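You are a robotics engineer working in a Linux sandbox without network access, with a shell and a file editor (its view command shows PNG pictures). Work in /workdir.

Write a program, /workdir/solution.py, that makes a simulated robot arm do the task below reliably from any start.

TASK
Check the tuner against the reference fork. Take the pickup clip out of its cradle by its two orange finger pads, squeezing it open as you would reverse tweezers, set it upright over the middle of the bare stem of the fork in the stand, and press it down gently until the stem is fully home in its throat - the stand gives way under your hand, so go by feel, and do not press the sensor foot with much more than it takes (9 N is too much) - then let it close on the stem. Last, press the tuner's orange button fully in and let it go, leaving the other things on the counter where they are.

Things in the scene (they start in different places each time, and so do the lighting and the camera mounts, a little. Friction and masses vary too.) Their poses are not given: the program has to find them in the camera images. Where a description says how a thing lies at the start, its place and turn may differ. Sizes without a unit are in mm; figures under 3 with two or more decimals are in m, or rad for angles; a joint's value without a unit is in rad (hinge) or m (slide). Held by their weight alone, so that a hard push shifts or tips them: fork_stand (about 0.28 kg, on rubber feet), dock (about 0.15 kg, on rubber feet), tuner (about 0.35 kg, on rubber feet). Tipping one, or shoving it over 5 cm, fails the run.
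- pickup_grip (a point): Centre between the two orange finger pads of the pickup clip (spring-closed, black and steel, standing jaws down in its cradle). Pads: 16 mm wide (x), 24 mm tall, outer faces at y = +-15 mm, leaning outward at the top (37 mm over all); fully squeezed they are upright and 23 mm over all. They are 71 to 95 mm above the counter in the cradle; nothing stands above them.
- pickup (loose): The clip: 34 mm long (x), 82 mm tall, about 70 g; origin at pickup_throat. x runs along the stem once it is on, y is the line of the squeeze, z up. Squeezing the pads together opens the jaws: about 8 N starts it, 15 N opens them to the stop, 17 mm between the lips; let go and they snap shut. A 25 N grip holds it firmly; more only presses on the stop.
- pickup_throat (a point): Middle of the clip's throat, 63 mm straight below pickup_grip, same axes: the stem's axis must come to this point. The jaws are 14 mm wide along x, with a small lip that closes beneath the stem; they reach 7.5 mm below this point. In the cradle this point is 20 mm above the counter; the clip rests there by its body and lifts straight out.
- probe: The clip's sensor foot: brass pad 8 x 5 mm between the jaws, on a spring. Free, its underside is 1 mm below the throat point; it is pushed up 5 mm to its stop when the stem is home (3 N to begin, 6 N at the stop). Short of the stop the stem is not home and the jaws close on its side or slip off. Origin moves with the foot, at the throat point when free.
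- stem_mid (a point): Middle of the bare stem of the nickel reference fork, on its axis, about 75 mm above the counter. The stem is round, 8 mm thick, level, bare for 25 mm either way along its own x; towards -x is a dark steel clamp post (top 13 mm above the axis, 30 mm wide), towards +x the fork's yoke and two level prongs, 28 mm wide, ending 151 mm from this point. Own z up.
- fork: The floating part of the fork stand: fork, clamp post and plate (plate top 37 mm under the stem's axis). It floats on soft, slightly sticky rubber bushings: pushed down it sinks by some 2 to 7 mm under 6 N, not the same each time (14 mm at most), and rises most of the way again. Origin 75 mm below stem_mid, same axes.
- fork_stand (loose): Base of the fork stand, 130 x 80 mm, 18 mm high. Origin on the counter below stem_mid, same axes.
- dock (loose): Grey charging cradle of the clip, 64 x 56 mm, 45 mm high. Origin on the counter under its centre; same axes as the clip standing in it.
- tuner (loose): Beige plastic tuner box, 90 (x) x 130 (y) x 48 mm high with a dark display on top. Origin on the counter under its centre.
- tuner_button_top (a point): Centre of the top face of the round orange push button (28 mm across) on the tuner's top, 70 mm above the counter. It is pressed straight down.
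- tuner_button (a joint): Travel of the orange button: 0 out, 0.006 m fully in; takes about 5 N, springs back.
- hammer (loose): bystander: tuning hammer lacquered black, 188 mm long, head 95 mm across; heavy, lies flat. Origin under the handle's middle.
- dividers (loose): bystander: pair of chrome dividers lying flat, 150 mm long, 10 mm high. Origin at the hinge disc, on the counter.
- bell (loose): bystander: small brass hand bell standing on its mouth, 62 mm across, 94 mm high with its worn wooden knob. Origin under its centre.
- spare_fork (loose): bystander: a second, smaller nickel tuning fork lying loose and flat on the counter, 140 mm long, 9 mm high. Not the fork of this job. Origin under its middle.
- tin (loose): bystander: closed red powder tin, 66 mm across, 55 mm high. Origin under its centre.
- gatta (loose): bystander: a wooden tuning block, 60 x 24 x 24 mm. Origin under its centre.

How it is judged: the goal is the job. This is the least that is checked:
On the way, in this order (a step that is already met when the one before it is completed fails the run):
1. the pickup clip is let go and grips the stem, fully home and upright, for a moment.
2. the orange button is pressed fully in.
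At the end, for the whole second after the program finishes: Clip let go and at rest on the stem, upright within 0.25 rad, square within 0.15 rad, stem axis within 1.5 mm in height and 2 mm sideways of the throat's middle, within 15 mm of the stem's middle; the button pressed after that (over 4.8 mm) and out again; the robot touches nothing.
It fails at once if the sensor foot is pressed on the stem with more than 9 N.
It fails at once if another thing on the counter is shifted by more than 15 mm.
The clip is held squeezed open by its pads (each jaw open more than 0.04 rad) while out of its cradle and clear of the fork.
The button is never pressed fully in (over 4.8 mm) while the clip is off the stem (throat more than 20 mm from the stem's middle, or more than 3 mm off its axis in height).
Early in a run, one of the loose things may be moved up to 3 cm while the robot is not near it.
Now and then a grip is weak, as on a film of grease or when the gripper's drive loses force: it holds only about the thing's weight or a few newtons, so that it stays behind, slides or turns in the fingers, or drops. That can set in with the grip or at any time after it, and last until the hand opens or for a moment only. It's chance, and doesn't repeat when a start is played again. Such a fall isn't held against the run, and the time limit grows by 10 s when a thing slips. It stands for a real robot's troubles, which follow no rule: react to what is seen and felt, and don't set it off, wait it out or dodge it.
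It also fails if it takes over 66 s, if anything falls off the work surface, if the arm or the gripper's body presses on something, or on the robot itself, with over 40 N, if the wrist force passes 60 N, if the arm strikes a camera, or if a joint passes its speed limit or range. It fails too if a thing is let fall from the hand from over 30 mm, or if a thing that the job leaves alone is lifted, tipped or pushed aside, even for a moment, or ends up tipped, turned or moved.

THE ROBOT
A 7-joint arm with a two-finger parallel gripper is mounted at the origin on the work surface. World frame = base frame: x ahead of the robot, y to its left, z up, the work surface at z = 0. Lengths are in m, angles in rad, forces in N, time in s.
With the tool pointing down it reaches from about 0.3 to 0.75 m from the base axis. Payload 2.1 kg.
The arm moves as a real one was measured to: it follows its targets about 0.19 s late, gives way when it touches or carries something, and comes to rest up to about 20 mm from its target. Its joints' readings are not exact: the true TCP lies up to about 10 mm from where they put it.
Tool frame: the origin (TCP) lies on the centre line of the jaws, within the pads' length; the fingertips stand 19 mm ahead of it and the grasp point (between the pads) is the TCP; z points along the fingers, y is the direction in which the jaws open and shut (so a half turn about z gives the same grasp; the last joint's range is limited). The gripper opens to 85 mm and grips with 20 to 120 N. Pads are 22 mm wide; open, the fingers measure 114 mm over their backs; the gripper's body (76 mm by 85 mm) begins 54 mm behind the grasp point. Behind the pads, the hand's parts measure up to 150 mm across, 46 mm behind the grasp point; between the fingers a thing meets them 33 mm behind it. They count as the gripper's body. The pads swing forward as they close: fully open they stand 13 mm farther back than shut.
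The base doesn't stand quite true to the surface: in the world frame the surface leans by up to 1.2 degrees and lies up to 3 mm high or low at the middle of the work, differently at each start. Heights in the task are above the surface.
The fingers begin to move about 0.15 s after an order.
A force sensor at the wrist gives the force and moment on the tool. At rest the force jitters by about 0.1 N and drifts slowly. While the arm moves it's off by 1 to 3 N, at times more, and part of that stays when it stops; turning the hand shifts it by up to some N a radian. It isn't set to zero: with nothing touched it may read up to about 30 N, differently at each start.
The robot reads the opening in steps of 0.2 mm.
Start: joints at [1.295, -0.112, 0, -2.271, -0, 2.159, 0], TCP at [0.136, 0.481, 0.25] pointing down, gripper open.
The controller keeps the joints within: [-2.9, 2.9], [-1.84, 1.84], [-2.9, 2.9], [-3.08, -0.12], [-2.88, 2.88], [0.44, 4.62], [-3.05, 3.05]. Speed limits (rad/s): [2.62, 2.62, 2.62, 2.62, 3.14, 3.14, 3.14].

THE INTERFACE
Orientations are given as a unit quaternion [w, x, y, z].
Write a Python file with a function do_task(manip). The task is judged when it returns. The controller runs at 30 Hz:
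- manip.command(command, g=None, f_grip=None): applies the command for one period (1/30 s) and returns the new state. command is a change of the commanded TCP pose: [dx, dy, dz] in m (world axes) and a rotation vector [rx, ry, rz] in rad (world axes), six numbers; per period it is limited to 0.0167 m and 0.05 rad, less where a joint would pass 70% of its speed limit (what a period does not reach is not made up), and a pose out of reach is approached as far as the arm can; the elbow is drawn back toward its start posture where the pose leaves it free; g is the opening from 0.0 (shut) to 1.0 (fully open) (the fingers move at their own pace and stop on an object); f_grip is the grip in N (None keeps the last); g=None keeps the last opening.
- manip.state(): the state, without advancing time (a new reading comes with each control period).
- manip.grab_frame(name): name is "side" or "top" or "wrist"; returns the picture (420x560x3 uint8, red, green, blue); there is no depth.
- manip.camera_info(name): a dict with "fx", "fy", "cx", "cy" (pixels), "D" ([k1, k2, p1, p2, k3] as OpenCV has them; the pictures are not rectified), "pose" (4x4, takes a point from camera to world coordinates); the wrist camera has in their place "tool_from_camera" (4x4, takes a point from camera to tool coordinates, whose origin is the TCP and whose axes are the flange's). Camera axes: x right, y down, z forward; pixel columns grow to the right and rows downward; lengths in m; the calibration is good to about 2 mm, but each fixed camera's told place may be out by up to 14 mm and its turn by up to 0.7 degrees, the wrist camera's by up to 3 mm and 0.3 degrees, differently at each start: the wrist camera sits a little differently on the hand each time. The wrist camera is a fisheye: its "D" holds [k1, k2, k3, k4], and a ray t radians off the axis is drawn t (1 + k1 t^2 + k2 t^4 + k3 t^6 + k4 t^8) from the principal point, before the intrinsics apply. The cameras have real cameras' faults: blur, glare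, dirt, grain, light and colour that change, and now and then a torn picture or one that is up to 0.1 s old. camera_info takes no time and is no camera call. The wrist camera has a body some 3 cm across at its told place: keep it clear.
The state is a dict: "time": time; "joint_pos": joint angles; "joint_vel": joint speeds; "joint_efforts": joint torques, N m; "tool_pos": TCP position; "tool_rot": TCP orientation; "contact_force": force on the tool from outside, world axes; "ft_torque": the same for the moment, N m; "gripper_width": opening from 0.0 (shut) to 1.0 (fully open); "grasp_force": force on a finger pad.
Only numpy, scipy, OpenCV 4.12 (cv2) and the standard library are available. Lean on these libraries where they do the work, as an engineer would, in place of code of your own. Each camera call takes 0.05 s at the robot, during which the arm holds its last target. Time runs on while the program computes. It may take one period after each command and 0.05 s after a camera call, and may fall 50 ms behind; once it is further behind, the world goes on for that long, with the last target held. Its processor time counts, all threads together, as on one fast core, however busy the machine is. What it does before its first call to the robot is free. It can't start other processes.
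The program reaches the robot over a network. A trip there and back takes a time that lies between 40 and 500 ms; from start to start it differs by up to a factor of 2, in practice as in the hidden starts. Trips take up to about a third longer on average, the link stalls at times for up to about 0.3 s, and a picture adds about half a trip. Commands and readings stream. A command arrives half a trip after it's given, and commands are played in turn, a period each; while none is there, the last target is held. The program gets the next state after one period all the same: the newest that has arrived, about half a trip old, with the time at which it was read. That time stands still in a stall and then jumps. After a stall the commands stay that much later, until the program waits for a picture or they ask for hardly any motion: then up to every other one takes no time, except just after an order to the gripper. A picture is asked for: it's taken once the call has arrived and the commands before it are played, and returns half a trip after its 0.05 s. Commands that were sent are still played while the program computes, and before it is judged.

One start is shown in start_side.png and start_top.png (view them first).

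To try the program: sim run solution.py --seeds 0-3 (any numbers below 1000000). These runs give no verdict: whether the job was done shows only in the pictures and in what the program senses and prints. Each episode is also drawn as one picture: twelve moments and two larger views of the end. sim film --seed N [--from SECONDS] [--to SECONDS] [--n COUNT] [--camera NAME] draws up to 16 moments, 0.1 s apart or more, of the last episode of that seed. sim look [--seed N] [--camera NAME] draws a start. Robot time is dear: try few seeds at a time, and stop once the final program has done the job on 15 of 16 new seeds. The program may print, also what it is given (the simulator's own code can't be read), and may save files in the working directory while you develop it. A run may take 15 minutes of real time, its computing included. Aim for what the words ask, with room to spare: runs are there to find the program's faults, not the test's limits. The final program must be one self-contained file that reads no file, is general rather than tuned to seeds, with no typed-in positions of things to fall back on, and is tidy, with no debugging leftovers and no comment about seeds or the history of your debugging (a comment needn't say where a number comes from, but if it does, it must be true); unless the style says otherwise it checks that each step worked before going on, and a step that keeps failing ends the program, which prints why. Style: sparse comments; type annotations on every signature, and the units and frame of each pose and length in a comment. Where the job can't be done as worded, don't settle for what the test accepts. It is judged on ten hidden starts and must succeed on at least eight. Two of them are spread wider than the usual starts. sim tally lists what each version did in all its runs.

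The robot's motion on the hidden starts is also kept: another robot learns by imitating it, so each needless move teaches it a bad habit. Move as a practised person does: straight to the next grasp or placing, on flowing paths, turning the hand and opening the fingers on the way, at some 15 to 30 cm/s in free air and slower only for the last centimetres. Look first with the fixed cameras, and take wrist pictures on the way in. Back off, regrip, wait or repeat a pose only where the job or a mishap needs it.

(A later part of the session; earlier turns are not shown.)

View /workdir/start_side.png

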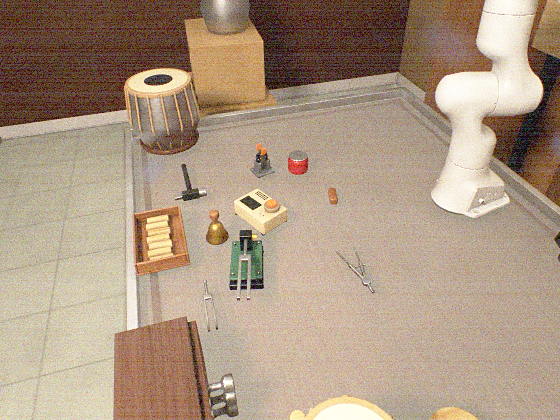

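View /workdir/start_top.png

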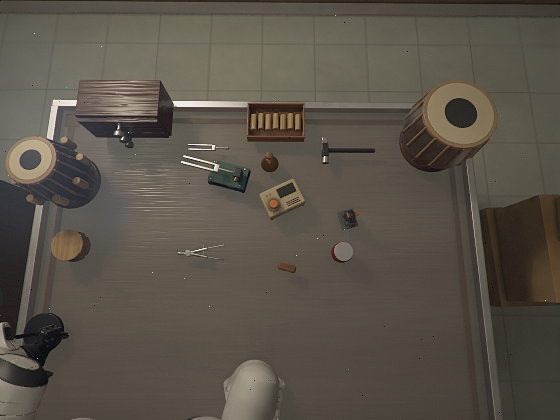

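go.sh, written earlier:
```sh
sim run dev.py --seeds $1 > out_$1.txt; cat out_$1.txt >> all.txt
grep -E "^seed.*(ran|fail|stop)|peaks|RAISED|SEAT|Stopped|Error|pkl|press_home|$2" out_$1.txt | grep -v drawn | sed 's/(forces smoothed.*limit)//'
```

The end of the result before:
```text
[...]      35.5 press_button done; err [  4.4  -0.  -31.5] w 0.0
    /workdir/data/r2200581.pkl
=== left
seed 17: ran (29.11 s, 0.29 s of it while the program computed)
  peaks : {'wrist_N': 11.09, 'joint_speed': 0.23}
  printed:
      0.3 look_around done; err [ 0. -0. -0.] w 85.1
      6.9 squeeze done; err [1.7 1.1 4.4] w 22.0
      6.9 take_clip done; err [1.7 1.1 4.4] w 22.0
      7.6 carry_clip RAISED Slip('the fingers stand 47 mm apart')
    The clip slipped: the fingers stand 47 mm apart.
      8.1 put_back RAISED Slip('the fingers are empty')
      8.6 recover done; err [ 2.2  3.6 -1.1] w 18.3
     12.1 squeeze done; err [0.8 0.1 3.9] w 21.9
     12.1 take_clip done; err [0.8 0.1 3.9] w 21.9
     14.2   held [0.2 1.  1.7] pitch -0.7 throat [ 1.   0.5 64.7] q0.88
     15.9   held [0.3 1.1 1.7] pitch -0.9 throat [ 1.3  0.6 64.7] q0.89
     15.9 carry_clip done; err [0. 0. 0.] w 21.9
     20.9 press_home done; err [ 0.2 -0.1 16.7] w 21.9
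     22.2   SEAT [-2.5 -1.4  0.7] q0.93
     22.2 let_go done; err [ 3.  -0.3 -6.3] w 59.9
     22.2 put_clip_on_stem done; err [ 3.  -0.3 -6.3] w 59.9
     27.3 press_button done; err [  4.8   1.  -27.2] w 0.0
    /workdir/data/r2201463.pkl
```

```bash
cd /workdir && wc solution.py && sed -n 1,420p solution.py
```

```bash
cd /workdir && sed -n '421,$p' solution.py
```

```bash
cd /workdir && cat go.sh dev.py ed.py; sim tally
```

```text
  841  5262 41496 solution.py
"""Clips the pickup on the reference fork's stem, then presses the tuner's button."""
from __future__ import annotations

from collections import deque
from dataclasses import dataclass, replace
from itertools import product
from typing import Any, Callable, NoReturn, Sequence

import cv2
import numpy as np
from scipy import fft
from scipy.interpolate import BPoly
from scipy.spatial.transform import Rotation

# Lengths are in m, angles in rad, forces in N and times in s, unless marked mm or px.
# A pose is a 4x4 matrix from the thing's own frame to the world frame, unless noted.
Array = np.ndarray
cv2.setNumThreads(1)

# ---------------------------------------------------------------- geometry

def pose_of(position: Sequence[float], yaw: float = 0.0) -> Array:
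    pose = np.eye(4)
    pose[:3, :3] = Rotation.from_euler("z", yaw).as_matrix()
    pose[:3, 3] = position
    return pose


def apply(pose: Array, points: Array) -> Array:
    return points @ pose[:3, :3].T + pose[:3, 3]


def yaw_of(pose: Array) -> float:
    return float(np.arctan2(pose[1, 0], pose[0, 0]))


def unit(vectors: Array) -> Array:
    return vectors / np.maximum(np.linalg.norm(vectors, axis=-1, keepdims=True), 1e-12)

# ---------------------------------------------------------------- models

COUNTER, GREEN, STEEL, DULL, DARK, BLACK, GREY, ORANGE, BEIGE, TAN, BRASS, HIDDEN = range(12)
RGB = np.array([(150, 145, 140), (84, 114, 97), (175, 172, 170), (115, 112, 110), (78, 76, 76), (55, 53, 53),
                (118, 115, 113), (198, 122, 90), (196, 179, 151), (165, 143, 118), (165, 135, 85), (0, 0, 0)])
# From log RGB to brightness, red-green and yellow-blue; colour counts for more than brightness.
OPPONENT = np.array([(1 / 3, 1 / 3, 1 / 3), (3, -3, 0), (1.25, 1.25, -2.5)], np.float32)
BLACK_LEVEL = 20.0


def features(rgb: Array) -> Array:
    return np.log(rgb.astype(np.float32) + BLACK_LEVEL) @ OPPONENT.T


LOOKS = features(RGB)


@dataclass
class Part:
    """A convex piece of a thing. A model lists its parts from the lowest to the highest."""
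    corners: Array  # m, in the thing's frame
    material: int
    weight: float = 1.0  # how far its outline is trusted


Model = list[Part]
Span = tuple[float, float]


def box(x: Span, y: Span, z: Span, material: int, weight: float = 1.0) -> Part:
    """Spans in mm, in the thing's frame."""
    return Part(np.array(list(product(x, y, z))) / 1000, material, weight)


def rod(axis: int, span: Span, centre: Span, radius: float, material: int, weight: float = 1.0) -> Part:
    """A cylinder along one axis of the thing's frame, centred on the other two; mm."""
    turn = np.linspace(0, 2 * np.pi, 16, endpoint=False)
    ring = np.c_[np.cos(turn), np.sin(turn)] * radius + centre
    return Part(np.vstack([np.insert(ring, axis, end, axis=1) for end in span]) / 1000, material, weight)


def moved(model: Model, pose: Array) -> Model:
    return [Part(apply(pose, part.corners), part.material, part.weight) for part in model]


def leaves(half_length: float, low: Sequence[float], high: Sequence[float], material: int,
           weight: float = 1.0) -> Model:
    """Two plates mirrored in y; each end is (|y| of the outer face, z, thickness), mm, clip frame."""
    return [Part(np.array([(x, side * (y - depth), z) for x in (-half_length, half_length)
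                           for y, z, thickness in (low, high) for depth in (0, thickness)]) / 1000, material, weight)
            for side in (-1, 1)]


def pads(low: float, high: float) -> Model:
    """The finger pads, from |y| of their outer faces at the bottom and the top, mm."""
    return leaves(7.6, (low, -11.8, 3.6), (high, 11.8, 3.6), ORANGE)


def hand(width: float) -> Model:
    """What the gripper hides from the wrist camera at an opening in m; tool frame."""
    half = width * 500
    tips = 20 - 13 * (max(half, 0) / 42.5) ** 2.5
    parts = [box((8, 150), (-half, half), (-35, -33), HIDDEN)]
    for side in (-1, 1):
        parts += [box((-12, 12), (side * (half - 1), side * (half + 18)), (-20, tips), HIDDEN),
                  box((-14, 150), (side * half, side * 150), (-22, -20), HIDDEN)]
    return parts


# Origin at stem_mid.
FORK = [box((-65, 65), (-40, 40), (-72, -57), BLACK, 0.0),
        box((-62.5, 62.5), (-37.5, 37.5), (-41, -37), GREEN, 0.5),
        rod(0, (-27, 28), (0, 0), 3.7, DULL),
        box((41, 151), (-14, -8.5), (-4, 4), STEEL, 0.2),
        box((41, 151), (8.5, 14), (-4, 4), STEEL, 0.2),
        box((27.5, 42), (-13.7, 13.7), (-4.5, 4.5), STEEL, 0.5),
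        rod(1, (15, 27), (-38, 0), 6.5, BRASS, 0.3),
        box((-49.5, -26.5), (-15, 15), (-37, 10), DARK, 0.0),
        box((-49.5, -26.5), (-15, 15), (10, 13), DARK)]
# Origin at pickup_grip.
CRADLE = [box((-32, 32), (-28, 28), (-83, -77), GREY, 0.0),
          box((-22, 22), (-16, 16), (-77, -38), DARK, 0.0)]
BLOCKS = [box((-17, 17), (-8.4, 8.4), (-42.5, -28), BLACK, 0.5),
          box((-16, 16), (-8.4, 8.4), (-27.5, -19), BLACK, 0.5)]
SPINE = [box((-7, 7), (-10, 10), (-28, -10), BLACK, 0.0), box((-15, 15), (-6, 6), (-28, -13), BLACK, 0.0),
         rod(2, (-12.3, -11.8), (0, 0), 1.8, GREEN, 2.0)]
FREE_CLIP = ([box((-7, 7), (-9, 9), (-70, -38), DARK, 0.0)] + [replace(part, weight=0.0) for part in BLOCKS]
             + SPINE + pads(14.0, 18.1))
DOCKED_CLIP = CRADLE + FREE_CLIP
# Squeezed open above the fork's plate, with a finger on either side.
HELD_CLIP = ([box((-90, 60), (-40, 40), (-101, -100), GREEN, 0.0)]
             + leaves(7, (16.4, -70.5, 5.5), (11.9, -36, 2), DARK, 2.0) + BLOCKS
             + [box((-14, 14), (-22, -11.1), (-22, 20), BLACK, 0.0)] + SPINE + pads(11.1, 11.1)
             + [box((-14, 14), (11.1, 22), (-19, 20), HIDDEN)])
CLIP_SHADOW = [box((-22, 20), (-15, 15), (-42, 12), HIDDEN), box((-11, 10), (-17, 17), (-72, -40), HIDDEN)]
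THROAT = np.array([0, 0, -0.063])
# Origin at tuner_button_top.
TUNER = [box((-33, 57), (-100, 30), (-66, -22), BEIGE, 0.3),
         box((13, 45), (-88, -30), (-22, -21.5), DARK, 0.3),
         rod(2, (-22, -11), (0, 0), 21, TAN, 0.0),
         rod(2, (-9, 0), (0, 0), 14, ORANGE)]

# ---------------------------------------------------------------- vision

@dataclass
class View:
    image: Array
    info: dict[str, Any]
    camera: Array  # pose of the camera
    hand: Model  # parts of the robot in front of the scene, world frame

    def sample(self, points: Array) -> Array:
        """RGB seen at a 2-D grid of world points."""
        x, y, z = np.moveaxis(np.float32((points - self.camera[:3, 3]) @ self.camera[:3, :3]), -1, 0)
        info, k = self.info, np.float32(self.info["D"])
        if "tool_from_camera" in info:
            radius = np.hypot(x, y) + 1e-9
            angle = np.arctan2(radius, z)
            scale = angle * np.polyval([*k[::-1], 1], angle ** 2) / radius
            x, y = x * scale, y * scale
        else:
            x, y = x / z, y / z
            r2 = x * x + y * y
            scale = np.polyval([k[4], k[1], k[0], 1], r2) + 2 * (k[2] * y + k[3] * x)
            x, y = x * scale + k[3] * r2, y * scale + k[2] * r2
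        pixels = np.float32(np.dstack([x * info["fx"] + info["cx"], y * info["fy"] + info["cy"]]))
        return cv2.remap(self.image, pixels, None, cv2.INTER_LINEAR, borderMode=cv2.BORDER_REPLICATE)

    def flatten(self, points: Array, height: float) -> Array:
        """World x, y at which the lines of sight to world points cross a level plane."""
        eye = self.camera[:3, 3]
        rays = points - eye
        return eye[:2] + rays[..., :2] * (height - eye[2]) / np.minimum(rays[..., 2:], -1e-3)

    def paint(self, model: Model, centre: Array, reach: float, cell: float) -> Array:
        """Index of the part seen in each cell of a level square about a world point; -1 for none."""
        half = round(reach / cell)
        labels = np.full((2 * half + 1, 2 * half + 1), -1, np.int16)
        for index, part in enumerate(model):
            outline = (self.flatten(part.corners, centre[2]) - centre[:2]) / cell + half
            cv2.fillConvexPoly(labels, cv2.convexHull(np.int32(outline * 16)), index, shift=4)
        return labels


def match(view: View, model: Model, centre: Array, reach: Span, yaws: Array, cell: float) -> tuple[Array, Array]:
    """Correlation with the model for each yaw over a level grid about a world point, and that grid."""
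    placed = [moved(model, pose_of(centre, yaw)) for yaw in yaws]
    corners = np.vstack([part.corners for parts in placed for part in parts])
    half = int(np.abs(view.flatten(corners, centre[2]) - centre[:2]).max() / cell) + 4
    spans = [round(r / cell) + half for r in reach]
    grid = centre + np.stack(np.meshgrid(*(np.arange(-n, n + 1) * cell for n in spans), [0.0]), axis=-1)[:, :, 0]
    seen = features(view.sample(grid))
    if view.hand:
        hidden = view.paint(view.hand, centre, max(spans) * cell, cell) >= 0
        hidden = hidden[max(spans) - spans[1]:, max(spans) - spans[0]:][:len(seen), :seen.shape[1]]
        seen[hidden] = np.median(seen[::4, ::4], axis=(0, 1))
    seen = cv2.GaussianBlur(seen, (0, 0), 0.7)
    seen = np.moveaxis(seen - seen.mean(axis=(0, 1)), 2, 0)
    size = [fft.next_fast_len(n, real=True) for n in seen.shape[1:]]
    spectra = fft.rfft2(np.concatenate([seen, (seen ** 2).sum(axis=0, keepdims=True)]), size)
    grid = grid[half:-half, half:-half]
    looks = LOOKS[[part.material for part in model] + [COUNTER]]
    scores = []
    for parts in placed:
        labels = view.paint(parts, centre, half * cell, cell / 2)
        template = cv2.GaussianBlur(np.take(looks, labels, axis=0), (0, 0), 1.6)[::2, ::2]
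        mask = cv2.dilate(np.float32(labels[::2, ::2] >= 0), np.ones((7, 7), np.uint8))
        count = mask.sum()
        template = (np.moveaxis(template, 2, 0) - np.float32(cv2.mean(template, np.uint8(mask))[:3])[:, None, None]) * mask
        kernels = np.conj(fft.rfft2(np.concatenate([template, mask[None]]), size))
        products = np.concatenate([(spectra[:3] * kernels[:3]).sum(axis=0, keepdims=True), spectra * kernels[3]])
        sums = fft.irfft2(products, size)[:, :len(grid), :grid.shape[1]]
        variance = sums[4] - (sums[1:4] ** 2).sum(axis=0) / count
        scores.append(sums[0] / np.sqrt((template ** 2).sum() * (np.maximum(variance, 0) + 0.02 * count)))
    return np.array(scores), grid


def best_match(view: View, model: Model, centre: Array, reach: float, yaws: Array, cell: float) -> tuple[Array, float]:
    """The upright pose near a world point that is most like the picture, and its correlation."""
    scores, grid = match(view, model, centre, (reach, reach), yaws, cell)
    turn, row, column = np.unravel_index(scores.argmax(), scores.shape)
    return pose_of(grid[row, column], yaws[turn]), float(scores.max())


@dataclass
class Edges:
    points: Array  # world frame, on the outline of the model
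    normals: Array  # world frame, outward and across the line of sight
    offsets: Array  # m along the normal to the edge in the picture
    pixel: Array  # m per px at each point
    weights: Array
    found: Array
    parts: Array


def find_edges(view: View, model: Model, pose: Array, search: float) -> Edges:
    """Looks up to `search` px to either side of the model's outline for the contrast expected there."""
    eye, centre = view.camera[:3, 3], pose[:3, 3]
    placed = moved(model, pose)
    pixel = np.linalg.norm(centre - eye) / view.info["fx"]
    points, along, owner = [], [], []
    for index, part in enumerate(placed):
        if part.weight > 0 and part.material != HIDDEN:
            hull = cv2.convexHull(np.float32(view.flatten(part.corners, centre[2])), returnPoints=False)
            start = part.corners[hull[:, 0]]
            sides = np.roll(start, -1, axis=0) - start
            ends = np.cumsum(np.linalg.norm(np.cross(sides, unit(start - eye)), axis=1))
            place = np.interp(np.arange(pixel, ends[-1], 2 * pixel), np.r_[0, ends], np.arange(len(ends) + 1))
            side, share = place.astype(int), place % 1
            points.append(start[side] + sides[side] * share[:, None])
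            along.append(unit(sides)[side])
            owner.append(np.full(len(side), index))
    points, along, owner = np.vstack(points), np.vstack(along), np.concatenate(owner)
    normals = unit(np.cross(points - eye, along))
    pixels = np.linalg.norm(points - eye, axis=1) / view.info["fx"]
    across = normals * pixels[:, None]

    scene = placed + view.hand
    cell = pixel / 3
    reach = np.abs(view.flatten(points, centre[2]) - centre[:2]).max() + 8 * pixel
    labels = view.paint(scene, centre, reach, cell)

    def label_at(shift: float) -> Array:
        cells = np.round((view.flatten(points + shift * across, centre[2]) - centre[:2]) / cell).astype(int)
        cells = np.clip(cells + len(labels) // 2, 0, len(labels) - 1)
        return labels[cells[:, 1], cells[:, 0]]

    materials = np.array([part.material for part in scene] + [COUNTER])
    inner, outer = materials[owner], materials[label_at(1.5)]
    keep = (label_at(-1.0) == owner) & (outer != inner) & (outer != HIDDEN) & ((label_at(1.5) < owner) | (inner == ORANGE))
    points, along, normals, pixels, across, owner = (a[keep] for a in (points, along, normals, pixels, across, owner))
    if not keep.any():
        return Edges(points, normals, pixels, pixels, pixels, keep[keep], owner)
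    contrast = LOOKS[outer[keep]] - LOOKS[inner[keep]]

    steps = np.arange(-search - 2, search + 2.1, 0.5)
    probes = points[:, None] + steps[None, :, None] * across[:, None]
    profile = sum(view.sample(probes + (s * pixels[:, None] * along)[:, None]).astype(np.float32) for s in (-0.7, 0.7)) / 2
    profile = cv2.GaussianBlur(profile, (7, 1), 1.2) + BLACK_LEVEL
    rise = (profile[:, 4:] - profile[:, :-4]) / profile.mean(axis=1, keepdims=True)
    response = np.einsum("nsc,nc->ns", rise @ OPPONENT.T, unit(contrast))
    steps = steps[2:-2]
    middle = response[:, 1:-1]
    peaks = (middle >= response[:, :-2]) & (middle > response[:, 2:])
    best = np.argmax(peaks * middle * np.exp(-0.5 * (steps[1:-1] / search) ** 2), axis=1) + 1
    rows = np.arange(len(best))
    before, top, after = (response[rows, best + k] for k in (-1, 0, 1))
    shift = 0.25 * (before - after) / np.minimum(before - 2 * top + after, -1e-6)
    found = peaks[rows, best - 1] & (top > 0.08 + 0.1 * np.linalg.norm(contrast, axis=1))
    weights = np.array([part.weight for part in model])[owner]
    return Edges(points, normals, (steps[best] + np.clip(shift, -0.5, 0.5)) * pixels, pixels, weights, found, owner)


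def fit(views: Sequence[View], model: Model, start: Array, spread: Sequence[float],
        searches: Sequence[float] = (5, 4, 3, 2, 2)) -> tuple[Array, float]:
    """Pose that lays the model's outline on the pictures, and the share of the outline confirmed.

    `spread` is how far `start` may be out along and about its own axes.
    """
    pose = start.copy()
    change = np.zeros(6)
    prior = np.diag(1 / np.square(spread))
    axes = start[:3, :3]
    for search in searches:
        seen = [find_edges(view, model, pose, search) for view in views]
        edges = Edges(*(np.concatenate([getattr(e, name) for e in seen]) for name in Edges.__annotations__))
        if edges.found.sum() < 6:
            return pose, 0.0
        rows = np.c_[edges.normals @ axes, np.cross(edges.points - pose[:3, 3], edges.normals) @ axes] / edges.pixel[:, None]
        wanted = edges.offsets / edges.pixel
        step = np.zeros(6)
        for scale in np.geomspace(search, search / 4, 4):
            trust = edges.weights * edges.found / (1 + ((wanted - rows @ step) / scale) ** 2)
            step = np.linalg.solve((rows.T * trust) @ rows + prior, (rows.T * trust) @ wanted - prior @ change)
        change += step
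        pose[:3, :3] = axes @ Rotation.from_rotvec(change[3:]).as_matrix()
        pose[:3, 3] = start[:3, 3] + axes @ change[:3]
    agree = edges.found & (np.abs(wanted - rows @ step) < 1.0)
    return pose, float(np.average(agree, weights=edges.weights))


def survey(views: Sequence[View], model: Model, height: float, yaws: Array, cell: float,
           taken: Sequence[Array] = ()) -> tuple[Array, float]:
    """Pose of a thing anywhere within reach, from the fixed cameras, away from the `taken` world points."""
    slack = np.ones((2 * round(0.02 / cell) + 1,) * 2, np.uint8)  # the cameras disagree by a few cm
    total = 0.0
    for view in views:
        scores, grid = match(view, model, np.array([0.52, 0, height]), (0.29, 0.55), yaws[::2], cell)
        total = total + cv2.blur(cv2.dilate(scores.max(axis=0), slack), slack.shape)
    for point in taken:
        total[np.linalg.norm(grid[..., :2] - point[:2], axis=-1) < 0.06] = 0
    best, best_score = np.eye(4), -np.inf
    highest = total.max()
    for _ in range(6):
        if total.max() < 0.7 * highest:
            break
        centre = grid[np.unravel_index(total.argmax(), total.shape)]
        total[np.linalg.norm(grid - centre, axis=-1) < 0.07] = 0
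        found = [match(view, model, centre, (0.035, 0.035), yaws, 0.7 * cell) for view in views]
        peaks = np.maximum([scores.max(axis=(1, 2)) for scores, _ in found], 0.01)
        turn = peaks.sum(axis=0).argmax()
        places = [cells.reshape(-1, 3)[scores[turn].argmax()] for scores, cells in found]
        confirmed = [fit([view], model, pose_of(place, yaws[turn]), (0.01, 0.01, 0.002, 0.005, 0.005, 0.15), (3, 2, 2))[1]
                     for view, place in zip(views, places)]
        score = float(peaks[:, turn].mean() + 0.5 * np.mean(confirmed))
        if score > best_score:
            best, best_score = pose_of(np.average(places, axis=0, weights=peaks[:, turn] ** 3), yaws[turn]), score
    return best, best_score


# ---------------------------------------------------------------- motion

PERIOD = 1 / 30
PICTURE_AGE = 0.06  # how much older a picture is than the state that comes with it
FULL_OPENING = 0.085
SLANT = 0.25  # inward run of an approach per unit of its fall
UP = np.array([0.0, 0.0, 1.0])
LEVEL = np.array([1.0, 1.0, 0.0])
FLIP = np.diag([1.0, -1.0, -1.0, 1.0])  # an upright thing's frame in the frame of a tool pointing down


class Mishap(Exception):
    """A step failed and cannot be put right."""


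class Setback(Exception):
    """A step failed, and the arm has backed off so that it can be tried again."""


class Slip(Exception):
    """The clip is no longer held firmly."""


class Arm:
    """Steers one point of the hand along paths, trimming out the arm's friction and sag."""

    def __init__(self, manip: Any) -> None:
        self.manip = manip
        self.state = manip.state()
        self.tip = np.zeros(3)  # the steered point, tool frame
        self.goal = self.here()  # where it is wanted, world frame
        self.turn = Rotation.from_matrix(self.tool()[:3, :3])  # commanded orientation
        self.sent = self.goal.copy()  # commanded TCP, world frame
        self.trim = np.zeros(3)  # added to the goal, world axes
        self.trail = deque([self.goal] * 10, maxlen=10)  # goals as far back as the arm and the link lag
        self.forces = deque([self.state["contact_force"]], maxlen=15)
        self.fresh = True  # whether the last period brought a new reading
        self.watch: Callable[[], None] | None = None  # called after each period

    def tool(self) -> Array:
        pose = pose_of(self.state["tool_pos"])
        pose[:3, :3] = Rotation.from_quat(np.roll(self.state["tool_rot"], -1)).as_matrix()
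        return pose

    def here(self) -> Array:
        return apply(self.tool(), self.tip)

    def width(self) -> float:
        return self.state["gripper_width"] * FULL_OPENING

    def force(self, readings: int) -> Array:
        """Mean of the latest wrist forces, world axes, not zeroed."""
        return np.mean(list(self.forces)[-readings:], axis=0)

    def steer(self, tip: Array) -> None:
        """Makes another point of the hand (tool frame) the steered one, without moving."""
        shift = self.turn.apply(tip - self.tip)
        self.tip, self.goal = tip, self.goal + shift
        self.trail = deque((goal + shift for goal in self.trail), maxlen=self.trail.maxlen)

    def rebase(self) -> None:
        """Takes the whole error of the resting arm into the trim, without moving."""
        error = self.goal - self.here()
        self.trim, self.goal = self.trim + error, self.goal - error
        self.trail.extend([self.goal] * len(self.trail))

    def step(self, goal: Array, turn: Rotation | None = None, opening: float | None = None,
             grip: float | None = None, servo: bool = False) -> None:
        """One period towards a world point; with `servo` the trim learns the sideways error."""
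        turn = self.turn if turn is None else turn
        target = goal - turn.apply(self.tip) + self.trim
```

```text
        before = self.state["time"]
        self.state = self.manip.command(np.r_[target - self.sent, (turn * self.turn.inv()).as_rotvec()],
                                        None if opening is None else opening / FULL_OPENING, grip)
        self.goal, self.turn, self.sent = goal, turn, target
        self.trail.append(goal)
        self.fresh = self.state["time"] > before
        if self.fresh:
            self.forces.append(self.state["contact_force"])
            if servo:
                error = np.clip(self.trail[0] - self.here(), -0.004, 0.004) * LEVEL
                self.trim = np.clip(self.trim + 2.0 * PERIOD * error, -0.03, 0.03)
        if self.watch:
            self.watch()

    def hold(self, seconds: float, **orders: Any) -> None:
        for _ in range(round(seconds / PERIOD)):
            self.step(self.goal, **orders)

    def glide(self, points: Sequence[Array], speed: float, turn: Rotation | None = None,
              opening: float | None = None, clear: float = 0.0) -> None:
        """Follows the Bezier curve through world control points at a mean speed in m/s, as the trim fades.

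        The hand turns and the fingers move once it is `clear` m along.
        """
        curve = BPoly(np.array([self.goal, *points])[:, None], [0, 1])(np.linspace(0, 1, 100))
        arc = np.r_[0, np.cumsum(np.linalg.norm(np.diff(curve, axis=0), axis=1))]
        first = self.turn
        spin = np.zeros(3) if turn is None else (turn * first.inv()).as_rotvec()
        share = np.linspace(0, 1, 101)
        wait = np.interp(min(clear / (arc[-1] + 1e-9), 0.5), smooth(share), share)
        count = round(max(arc[-1] / speed + 0.3, np.linalg.norm(spin) / 0.85 / (1 - wait)) / PERIOD)
        share = np.arange(1, count + 1) / count
        lengths = arc[-1] * smooth(share)
        turned = smooth(np.clip((share - wait) / (1 - wait), 0, 1))
        for length, part in zip(lengths, turned):
            self.trim = self.trim * 0.93
            self.step(np.array([np.interp(length, arc, axis) for axis in curve.T]),
                      Rotation.from_rotvec(spin * part) * first, opening if part > 0 else None)

    def descend(self, point: Array, turn: Rotation | None = None) -> None:
        """Comes down to a world point from a little further out.

        On that slant no large joint turns back, so none sticks in the last centimetres.
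        """
        slant = (self.goal - point)[2] * (UP + SLANT * outward(point))
        self.glide([point + share * slant for share in (0.9, 0.75, 0.5, 0.0)], 0.09, turn)

    def creep(self, point: Array, drop: float, loaded: bool = False) -> None:
        """One period in which the goal sinks by `drop` and draws in over a world point."""
        gap = (point - self.goal) * LEVEL
        gap *= min(0.25, 0.015 * PERIOD / max(np.linalg.norm(gap), 1e-9))
        if loaded:
            self.trim = self.trim - 0.2 * drop * outward(point)  # pressing down, the arm yields outward
        self.step(self.goal + gap - drop * UP, servo=np.linalg.norm((self.trail[0] - point)[:2]) < 0.001)

    def look(self, name: str = "wrist", carried: Model = ()) -> View:
        """A picture; `carried` is what else the hand hides from the wrist camera, tool frame."""
        before, earlier = self.state["time"], self.tool()
        image = self.manip.grab_frame(name)
        self.state = self.manip.state()
        waited = max(self.state["time"] - before, PICTURE_AGE)
        self.trail.extend([self.goal] * round(waited / PERIOD))
        info = self.manip.camera_info(name)
        if name != "wrist":
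            return View(image, info, np.asarray(info["pose"]), [])
        tool = self.tool()
        tool[:3, 3] += (earlier - tool)[:3, 3] * PICTURE_AGE / waited
        return View(image, info, tool @ info["tool_from_camera"], moved(hand(self.width()) + list(carried), tool))


def outward(point: Array) -> Array:
    """Level unit vector from the base axis towards a world point."""
    return unit(point * LEVEL)


def lookout(pose: Array, height: float) -> Array:
    """World point from which a thing is first looked at and then approached."""
    return pose[:3, 3] + height * (UP + SLANT * outward(pose[:3, 3]))


def smooth(share: Array) -> Array:
    return share * share * (3 - 2 * share)


def pointing_down(yaw: float) -> Rotation:
    return Rotation.from_euler("ZX", [yaw, np.pi])


def wrapped(angle: float) -> float:
    return (angle + np.pi) % (2 * np.pi) - np.pi


def bearing(point: Array) -> float:
    """Direction of a world point from the base axis."""
    return float(np.arctan2(point[1], point[0]))


# ---------------------------------------------------------------- the job

STEM_HEIGHT, GRIP_HEIGHT, BUTTON_HEIGHT = 0.075, 0.083, 0.070  # above the counter
FINGERTIPS = np.array([0, 0, 0.019])  # tool frame, fingers shut
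USUAL_GRIP = FLIP @ pose_of((0, 0, -0.0015))  # pose of pickup_grip in the tool frame
FOOT = THROAT - (0, 0.0006, 0)  # clip frame; where the foot is felt to be, against where it is seen
OPEN_WIDTH, SQUEEZED_WIDTH = 0.060, (0.020, 0.025)
GRIP_FORCE = 30.0
HOME_FORCE = 7.0  # the foot is at its stop from 6 N, and 9 N is too much
BUTTON_FORCE = 8.0
TRAVEL_SPEED = 0.25
FULL_CIRCLE = np.radians(np.arange(0, 360, 15))
STANDING = (0.02, 0.02, 0.008, 0.015, 0.015, 0.15)  # how far a matched pose may be out, as for fit()
TRIES = 3


class Job:
    def __init__(self, manip: Any) -> None:
        self.arm = Arm(manip)
        self.fork = self.tuner = self.clip = np.eye(4)  # poses of stem_mid, tuner_button_top, docked pickup_grip
        self.held: Array | None = None  # pose of pickup_grip in the tool frame, while the clip is held
        self.aim = 0.0  # shift along the fork's y, learnt when the foot slides off the stem

    def look_around(self) -> None:
        for _ in range(TRIES):
            views = [self.arm.look("top"), self.arm.look("side")]
            self.fork, fork_score = survey(views, FORK, STEM_HEIGHT, FULL_CIRCLE, 0.008)
            self.tuner, tuner_score = survey(views, TUNER, BUTTON_HEIGHT, FULL_CIRCLE, 0.007, [self.fork[:3, 3]])
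            self.clip, clip_score = survey(views, DOCKED_CLIP, GRIP_HEIGHT, FULL_CIRCLE[:12], 0.005,
                                           [self.fork[:3, 3], self.tuner[:3, 3]])
            if min(fork_score, tuner_score, clip_score) > 0.45:
                return
        raise Mishap("the fixed cameras do not show the fork, the tuner and the clip")

    def locate(self, what: str, model: Model, guess: Array, reach: float, turn: float, cell: float) -> tuple[Array, View]:
        """Pose of a thing within about `reach` and `turn` of a guess, and the wrist picture that showed it."""
        carried = [] if self.held is None else moved(CLIP_SHADOW, self.held)
        found = []
        for wider in range(1, TRIES + 1):
            view = self.arm.look(carried=carried)
            yaws = yaw_of(guess) + 0.13 * np.arange(-round(wider * turn / 0.13), round(wider * turn / 0.13) + 1)
            start, score = best_match(view, model, guess[:3, 3], reach * np.sqrt(wider), yaws, cell)
            pose, confirmed = fit([view], model, start, STANDING)
            found.append((confirmed * (score > 0.25), pose, view))
            best = max(found, key=lambda entry: entry[0])
            if best[0] > 0.7 - 0.15 * (wider - 1):
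                return best[1], best[2]
        raise Mishap(f"the wrist camera does not show the {what} where it should be")

    def grasp_yaw(self) -> float:
        """Of the two yaws that grasp the clip, the one that turns the hand least on the way to the fork."""
        def turning(yaw: float) -> float:
            near_limit = abs(wrapped(yaw - bearing(self.clip[:3, 3]))) > 2.3
            return (abs(wrapped(yaw - yaw_of(self.arm.tool()))) + abs(wrapped(yaw_of(self.fork) - yaw))
                    + 10 * near_limit)
        return min(yaw_of(self.clip), yaw_of(self.clip) + np.pi, key=turning)

    def take_clip(self) -> None:
        arm = self.arm
        arm.steer(np.zeros(3))
        self.clip = pose_of(self.clip[:3, 3], self.grasp_yaw())
        above = lookout(self.clip, 0.08)
        path = [above]
        if np.linalg.norm((above - arm.goal)[:2]) > 0.2:
            middle = (arm.goal + above) / 2
            middle += outward(middle) * max(0.0, 0.38 - np.linalg.norm(middle[:2]))  # keeps off the arm's own base
            path = [middle + 0.03 * UP, above + 0.06 * UP, above]
        arm.glide(path, TRAVEL_SPEED, pointing_down(yaw_of(self.clip)), OPEN_WIDTH)
        self.clip, _ = self.locate("clip", DOCKED_CLIP, self.clip, 0.065, 0.5, 0.002)
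        grip = self.clip[:3, 3]
        arm.descend(grip + 0.018 * UP + 0.003 * outward(grip), pointing_down(yaw_of(self.clip)))
        arm.hold(0.25)
        self.clip, _ = self.locate("clip", DOCKED_CLIP, self.clip, 0.01, 0.0, 0.001)
        arm.rebase()
        grip = self.clip[:3, 3]
        for _ in range(round(1.8 / PERIOD)):
            along, across, height = apply(np.linalg.inv(self.clip), arm.here())
            if abs(along) < 0.003 and abs(across) < 0.002 and height < 0.004:
                break
            drop = np.clip(0.2 * (arm.goal - grip)[2], 0, 0.04 * PERIOD)
            arm.creep(grip, drop + 0.003 * PERIOD * (height > 0.004))
        if not self.squeeze(OPEN_WIDTH):
            raise Setback("the fingers missed the pads")

    def squeeze(self, opening: float) -> bool:
        """Closes the fingers and tells whether they hold the pads; a weak grip is opened so far and renewed."""
        arm = self.arm
        for _ in range(TRIES):
            arm.hold(0.4, opening=0.0, grip=GRIP_FORCE)
            for _ in range(round(0.9 / PERIOD)):
                if arm.width() < SQUEEZED_WIDTH[1]:
                    break
                arm.step(arm.goal)
            arm.hold(0.1)
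            if SQUEEZED_WIDTH[0] < arm.width() < SQUEEZED_WIDTH[1]:
                self.held = USUAL_GRIP
                arm.steer(apply(self.held, FOOT))
                arm.watch = self.check_grip
                return True
            missed = arm.width() < SQUEEZED_WIDTH[0]
            arm.hold(0.7, opening=opening)
            if missed:
                return False
        raise Mishap("the gripper does not squeeze the clip open")

    def check_grip(self) -> None:
        if not SQUEEZED_WIDTH[0] < self.arm.width() < SQUEEZED_WIDTH[1]:
            raise Slip(f"the fingers stand {1000 * self.arm.width():.0f} mm apart")

    def release(self, opening: float, seconds: float) -> None:
        self.held = self.arm.watch = None
        self.arm.steer(np.zeros(3))
        self.arm.hold(seconds, opening=opening)

    def see_held_clip(self, view: View) -> None:
        """Finds how the clip sits in the fingers, which also cancels the error of the camera's mount."""
        in_hand = View(view.image, view.info, FLIP @ view.info["tool_from_camera"], [])
        usual = FLIP @ USUAL_GRIP
        searches = (4, 3, 3, 2, 2)
        pose, confirmed = fit([in_hand], HELD_CLIP, usual, (0.003, 0.003, 0.0012, 0.03, 0.012, 0.003), searches)
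        if confirmed < 0.62:
            margin = 0.12
            for slid, pitch in product((-0.008, 0, 0.008, 0.016), (-0.2, 0, 0.2)):
                start = usual @ pose_of(-slid * UP)
                start[:3, :3] = Rotation.from_euler("y", pitch).as_matrix()
                other, share = fit([in_hand], HELD_CLIP, start, (0.005, 0.003, 0.004, 0.03, 0.1, 0.003))
                if share > confirmed + margin:
                    pose, confirmed, margin = other, share, 0.0
        if confirmed < 0.3:
            raise Slip("the clip is not seen in its place between the fingers")
        self.held = FLIP @ pose
        self.arm.steer(apply(self.held, FOOT))

    def over_stem(self) -> Rotation:
        """Orientation of the hand that holds the clip upright and square to the stem."""
        return Rotation.from_matrix(pose_of((0, 0, 0), yaw_of(self.fork))[:3, :3] @ self.held[:3, :3].T)

    def carry_clip(self) -> None:
        arm = self.arm
        above = lookout(self.fork, 0.09)
        if np.linalg.norm((above - arm.goal)[:2]) > 0.05:
            rises = np.maximum(above[2] - arm.goal[2] + np.array([-0.045, 0.005, 0.035]), 0)
            path = [arm.goal + rise * UP for rise in rises] + [above + 0.01 * UP, above]
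        else:
            path = [arm.goal * LEVEL + above * UP, above]
        arm.glide(path, 0.22, self.over_stem(), clear=0.045)
        self.fork, view = self.locate("fork", FORK, self.fork, 0.065, 0.26, 0.003)
        self.see_held_clip(view)
        stem = self.fork[:3, 3]
        arm.descend(stem + 0.024 * UP + 0.004 * outward(stem), self.over_stem())
        arm.hold(0.25)
        self.fork, view = self.locate("fork", FORK, self.fork, 0.008, 0.0, 0.002)
        self.see_held_clip(view)
        arm.rebase()

    def press_home(self) -> None:
        """Lowers the foot on the stem and presses, ever more slowly, until the force says that it is home."""
        arm = self.arm
        target = self.fork @ pose_of((0, self.aim, 0))
        zero = arm.force(4)
        touch = None  # where the foot met the stem, in the frame of the target
        for _ in range(round(10 / PERIOD)):
            push = (arm.force(3) - zero)[2]
            place = apply(np.linalg.inv(target), arm.here())
            if touch is None and push > 0.7:
                touch = place
            elif touch is None and place[2] > 0.010:
                zero = arm.force(12)
            if touch is not None and push < 0.3 and place[2] > 0.003:
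                touch = None
            self.check_press(place, touch, push)
            if push > HOME_FORCE:
                arm.hold(0.1)
                return
            drop = np.clip(0.002 * (HOME_FORCE + 1 - push), 0, 0.013) * PERIOD * arm.fresh
            if touch is None and 0.010 < place[2] < 0.018 and abs(place[1]) > 0.003:
                drop /= 4  # the jaws would meet the stem
            arm.creep(target[:3, 3], drop, loaded=touch is not None)
        self.lift_off("the stem did not come home")

    def check_press(self, place: Array, touch: Array | None, push: float) -> None:
        """`place` and `touch` are where the foot is and where it met the stem, in the frame aimed at."""
        if touch is None:
            if place[2] < -0.004:
                raise Slip("the foot is not felt on the stem")
            return
        slide = place[1] - touch[1]
        if abs(slide) > 0.002 and abs(place[1]) > 0.0015:
            self.aim -= 0.001 * np.sign(slide)
            self.lift_off("the foot slid off the stem")
        sunk = touch[2] - place[2]
        if sunk > 0.004 + 0.0014 * push + 0.0017 * np.clip(push - 2.5, 0, 3):  # softest stand, plus the foot
            raise Slip("the clip slides up between the fingers")
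        if push > HOME_FORCE - 1.5 and sunk < 0.003:
            self.lift_off("the clip stands on something other than its foot")

    def lift_off(self, reason: str) -> NoReturn:
        arm = self.arm
        arm.goal, arm.trim = arm.here() * LEVEL + arm.goal * UP, arm.trim + (arm.goal - arm.here()) * LEVEL
        arm.glide([arm.here() + 0.03 * UP], 0.04)
        raise Setback(reason)

    def let_go(self) -> None:
        """Lets the clip close on the stem, and checks from above that it stands there fully shut."""
        arm = self.arm
        grip = apply(arm.tool(), self.held[:3, 3])
        self.release(OPEN_WIDTH, 0.15)
        arm.glide([arm.here() + 0.055 * UP], 0.12)
        arm.hold(0.1)
        for _ in range(TRIES):
            view = arm.look()
            fork, _ = fit([view], FORK, self.fork, STANDING)
            start, score = best_match(view, FREE_CLIP, apply(fork, -THROAT), 0.015, np.array([yaw_of(fork)]), 0.001)
            clip, confirmed = fit([view], FREE_CLIP, start, STANDING)
            # Jaws that are not shut keep the pads closer together, so that these seem to be lower.
            offset = apply(np.linalg.inv(fork), clip[:3, 3]) + THROAT
            if confirmed > 0.5 and np.all(np.abs(offset) < (0.014, 0.012, 0.012)) and offset[2] > -0.0065:
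                return
        if score < 0.4 or confirmed < 0.4:
            raise Mishap("the clip has toppled off the stem")
        arm.descend(grip + 0.006 * UP)
        arm.hold(0.3)
        if not self.squeeze(OPEN_WIDTH):
            raise Mishap("the clip has toppled off the stem")
        raise Setback("the clip was not home on the stem")

    def recover(self) -> None:
        """After a slip: grips the clip anew on the stem if it is there, else leaves it in its cradle."""
        arm = self.arm
        arm.watch = None
        place = apply(np.linalg.inv(self.fork), arm.here())
        if np.linalg.norm(place[:2]) < 0.01 and place[2] < 0.007:
            caging = 0.042  # the fingers just clear the pads, so that the clip cannot topple
            self.release(caging, 0.1)
            arm.glide([arm.goal * LEVEL + (self.fork[:3, 3] - THROAT + 0.006 * UP) * UP], 0.05)
            arm.hold(0.2)
            if not self.squeeze(caging):
                raise Mishap("the clip has toppled off the stem")
            return
        pried_open = arm.width() > SQUEEZED_WIDTH[1]
        try:
            arm.watch = self.check_not_empty
            arm.hold(0.4)
            if pried_open and arm.width() < SQUEEZED_WIDTH[1]:
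                arm.watch = self.check_grip
                return
            self.put_back()
        except Slip:
            if np.linalg.norm((arm.here() - self.clip[:3, 3])[:2]) > 0.06:
                raise Mishap("the clip has dropped away from its cradle, and cannot be picked up lying down") from None
        self.release(OPEN_WIDTH, 0.5)

    def check_not_empty(self) -> None:
        if self.arm.width() < SQUEEZED_WIDTH[0]:
            raise Slip("the fingers are empty")

    def put_back(self) -> None:
        """Lowers the clip into its cradle until that takes its weight."""
        arm = self.arm
        arm.steer(self.held[:3, 3])
        grip = self.clip[:3, 3]
        if np.linalg.norm((grip - arm.goal)[:2]) > 0.02:
            above = lookout(self.clip, 0.11)
            arm.glide([arm.goal * LEVEL + (grip + 0.18 * UP) * UP, above + 0.03 * UP, above], 0.15,
                      pointing_down(yaw_of(self.clip)), clear=0.02)
        if arm.goal[2] > grip[2] + 0.07:
            arm.descend(grip + 0.05 * UP + 0.002 * outward(grip), pointing_down(yaw_of(self.clip)))
            arm.hold(0.4)
        arm.rebase()
        zero = arm.force(8)
        while arm.goal[2] > grip[2] - 0.01 and (arm.force(3) - zero)[2] < 2.0:
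            arm.creep(grip, 0.025 * PERIOD)

    def put_clip_on_stem(self) -> None:
        for _ in range(TRIES + 1):
            try:
                if self.held is None:
                    self.take_clip()
                self.carry_clip()
                self.press_home()
                self.let_go()
                return
            except Slip as slip:
                print(f"The clip slipped: {slip}.")
                self.recover()
            except Setback as setback:
                print(f"Trying again: {setback}.")
        raise Mishap("the clip could not be seated on the stem")

    def press_button(self) -> None:
        arm = self.arm
        arm.steer(FINGERTIPS)
        above = lookout(self.tuner, 0.08)
        swing = Rotation.from_euler("z", bearing(above) - bearing(arm.goal))
        arm.glide([arm.goal + 0.02 * UP, above + 0.05 * UP, above], TRAVEL_SPEED, swing * arm.turn, 0.0, clear=0.06)
        for _ in range(TRIES):
            arm.hold(0.15)
            self.tuner, _ = self.locate("tuner", TUNER, self.tuner, 0.065, 0.26, 0.003)
            top = self.tuner[:3, 3]
            arm.descend(top + 0.018 * UP)
            zero = arm.force(15)
            touch = arm.here()[2]  # height of the fingertips when they meet the button
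            for _ in range(round(3 / PERIOD)):
                push = (arm.force(2) - zero)[2]
                if push < 1.5:
                    touch = arm.here()[2]
                if push > BUTTON_FORCE:
                    break
                arm.creep(top, 0.025 * PERIOD * arm.fresh, loaded=push > 1.5)
            if push > BUTTON_FORCE and touch - arm.here()[2] > 0.0025:
                arm.glide([top + 0.06 * UP], 0.12)
                return
            arm.glide([lookout(self.tuner, 0.08)], 0.12)
        raise Mishap("the button does not go in")


def do_task(manip: Any) -> None:
    job = Job(manip)
    try:
        job.look_around()
        job.put_clip_on_stem()
        job.press_button()
    except Mishap as mishap:
        print(f"Stopped: {mishap}.")
```

```text
sim run dev.py --seeds $1 > out_$1.txt; cat out_$1.txt >> all.txt
grep -E "^seed.*(ran|fail|stop)|peaks|RAISED|slipped|Trying|SEAT|Stopped|Error|pkl|press_home|$2" out_$1.txt | grep -v drawn | sed 's/(forces smoothed.*limit)//'
import sys,types,time,glob,pickle,numpy as np
sys.path.insert(0,'/workdir')
S=types.ModuleType('S');sys.modules['S']=S
exec(compile(open('/workdir/solution.py').read(),'solution.py','exec'),S.__dict__)
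exec(open('/workdir/rec.py').read())
np.set_printoptions(precision=1,suppress=True,linewidth=200)
def name(M): return next((k for k,v in S.__dict__.items() if v is M and k.isupper()),'?')
def do_task(m):
    R=Rec(m);J=[]
    i0=S.Job.__init__
    def init(s,man): i0(s,man);R.arm=s.arm;J.append(s)
    S.Job.__init__=init
    def T(): return '%5.1f'%R.arm.state['time']
    f0=S.fit
    def fit(v,M,st,*a,**k):
        p,q=f0(v,M,st,*a,**k)
        if 'pose' in v[0].info: return p,q
        R.notes.append(('fit',name(M),len(R.fr)-1,p.copy(),q,v[0].hand,v[0].camera,st.copy()))
        if name(M)=='HELD_CLIP':
            h=S.FLIP@p;print(T(),'  held',h[:3,3]*1e3,'pitch %.1f'%np.degrees(h[0,2]),'throat',S.apply(h,S.THROAT)*1e3,'q%.2f'%q)
        elif name(M)=='FREE_CLIP': print(T(),'  SEAT',(S.apply(np.linalg.inv([n for n in R.notes if n[:2]==('fit','FORK')][-1][3]),p[:3,3])+S.THROAT)*1e3,'q%.2f'%q)
        else: print(T(),'  fit',name(M),p[:3,3]*1e3,'%.1f'%np.degrees(S.yaw_of(p)),'q%.2f'%q,'tip in it',S.apply(np.linalg.inv(p),R.arm.here())*1e3)
        return p,q
    S.fit=fit
    b0=S.best_match
    def bm(v,M,c,*a):
        p,q=b0(v,M,c,*a);R.notes.append(('match',name(M),len(R.fr)-1,p.copy(),q,v.hand,v.camera,c.copy()));print(T(),'  match',name(M),(p[:3,3]-c)*1e3,'%.2f'%q);return p,q
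    S.best_match=bm
    def wrap(n):
        f=getattr(S.Job,n)
        def g(s,*a,**k):
            R.notes.append(('phase',n,len(R.log),s.arm.state['time']))
            try: r=f(s,*a,**k)
            except Exception as e: print(T(),n,'RAISED',repr(e));raise
            print(T(),n,'done; err',(s.arm.here()-s.arm.goal)*1e3,'w %.1f'%(s.arm.width()*1e3));return r
        setattr(S.Job,n,g)
    for n in list(vars(S.Job)):
        if n.split('_')[0] in('look','take','carry','press','let','put','recover','find','squeeze','lift'): wrap(n)
    try: S.do_task(R)
    finally:
        if J: R.notes.append(('end',J[0].fork,J[0].tuner,J[0].clip))
        if R.arm.watch:
            R.arm.watch=None;R.arm.hold(1.5)
        for c in('wrist','side','top'): R.grab_frame(c)
        n='/workdir/data/r%d.pkl'%int(time.time()*10%1e7);R.save(n);print(n)
s=open('solution.py').read()
def rep(a,b):
    global s
    assert s.count(a)==1,(a,s.count(a));s=s.replace(a,b)
def cut(a,b,new):
    global s
    i=s.index(a);j=s.index(b,i);s=s[:i]+new+s[j:]
def save(): open('solution.py','w').write(s)
versions 1-5: 64 runs
version 6, dev.py: 8 runs, on seeds 4-11; peak wrist force 16 N, highest fall 0 mm, largest shift of a thing to be left alone 4 mm
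version 7, scan.py: 4 runs, on seeds 4-7; peak wrist force 9 N, highest fall 0 mm, largest shift of a thing to be left alone 2 mm
version 8, dev.py: 8 runs, on seeds 12-19; peak wrist force 10 N, highest fall 0 mm, largest shift of a thing to be left alone 3 mm
version 9, f_slow.py: 1 runs, on seeds 19; peak wrist force 8 N, highest fall 0 mm, largest shift of a thing to be left alone 2 mm
version 10, f_drive.py: 1 runs, on seeds 5; peak wrist force 14 N, highest fall 0 mm, largest shift of a thing to be left alone 4 mm
version 11, f_slide.py: 1 runs, on seeds 7; peak wrist force 15 N, highest fall 0 mm, largest shift of a thing to be left alone 2 mm
version 12, f_early.py: 1 runs, on seeds 8; peak wrist force 15 N, highest fall 0 mm, largest shift of a thing to be left alone 1 mm
version 13, f_off.py: 1 runs, on seeds 9; peak wrist force 13 N, highest fall 0 mm, largest shift of a thing to be left alone 2 mm
version 14, f_high.py: 1 runs, on seeds 11; peak wrist force 10 N, highest fall 0 mm, largest shift of a thing to be left alone 0 mm
version 15, f_left.py: 1 runs, on seeds 17; peak wrist force 9 N, highest fall 0 mm, largest shift of a thing to be left alone 13 mm
version 16, f_early.py: 1 runs, on seeds 8; peak wrist force 15 N, highest fall 0 mm, largest shift of a thing to be left alone 2 mm
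version 17, f_left.py: 1 runs, on seeds 17; peak wrist force 11 N, highest fall 0 mm, largest shift of a thing to be left alone 4 mm
The program as it stands hasn't run.
```

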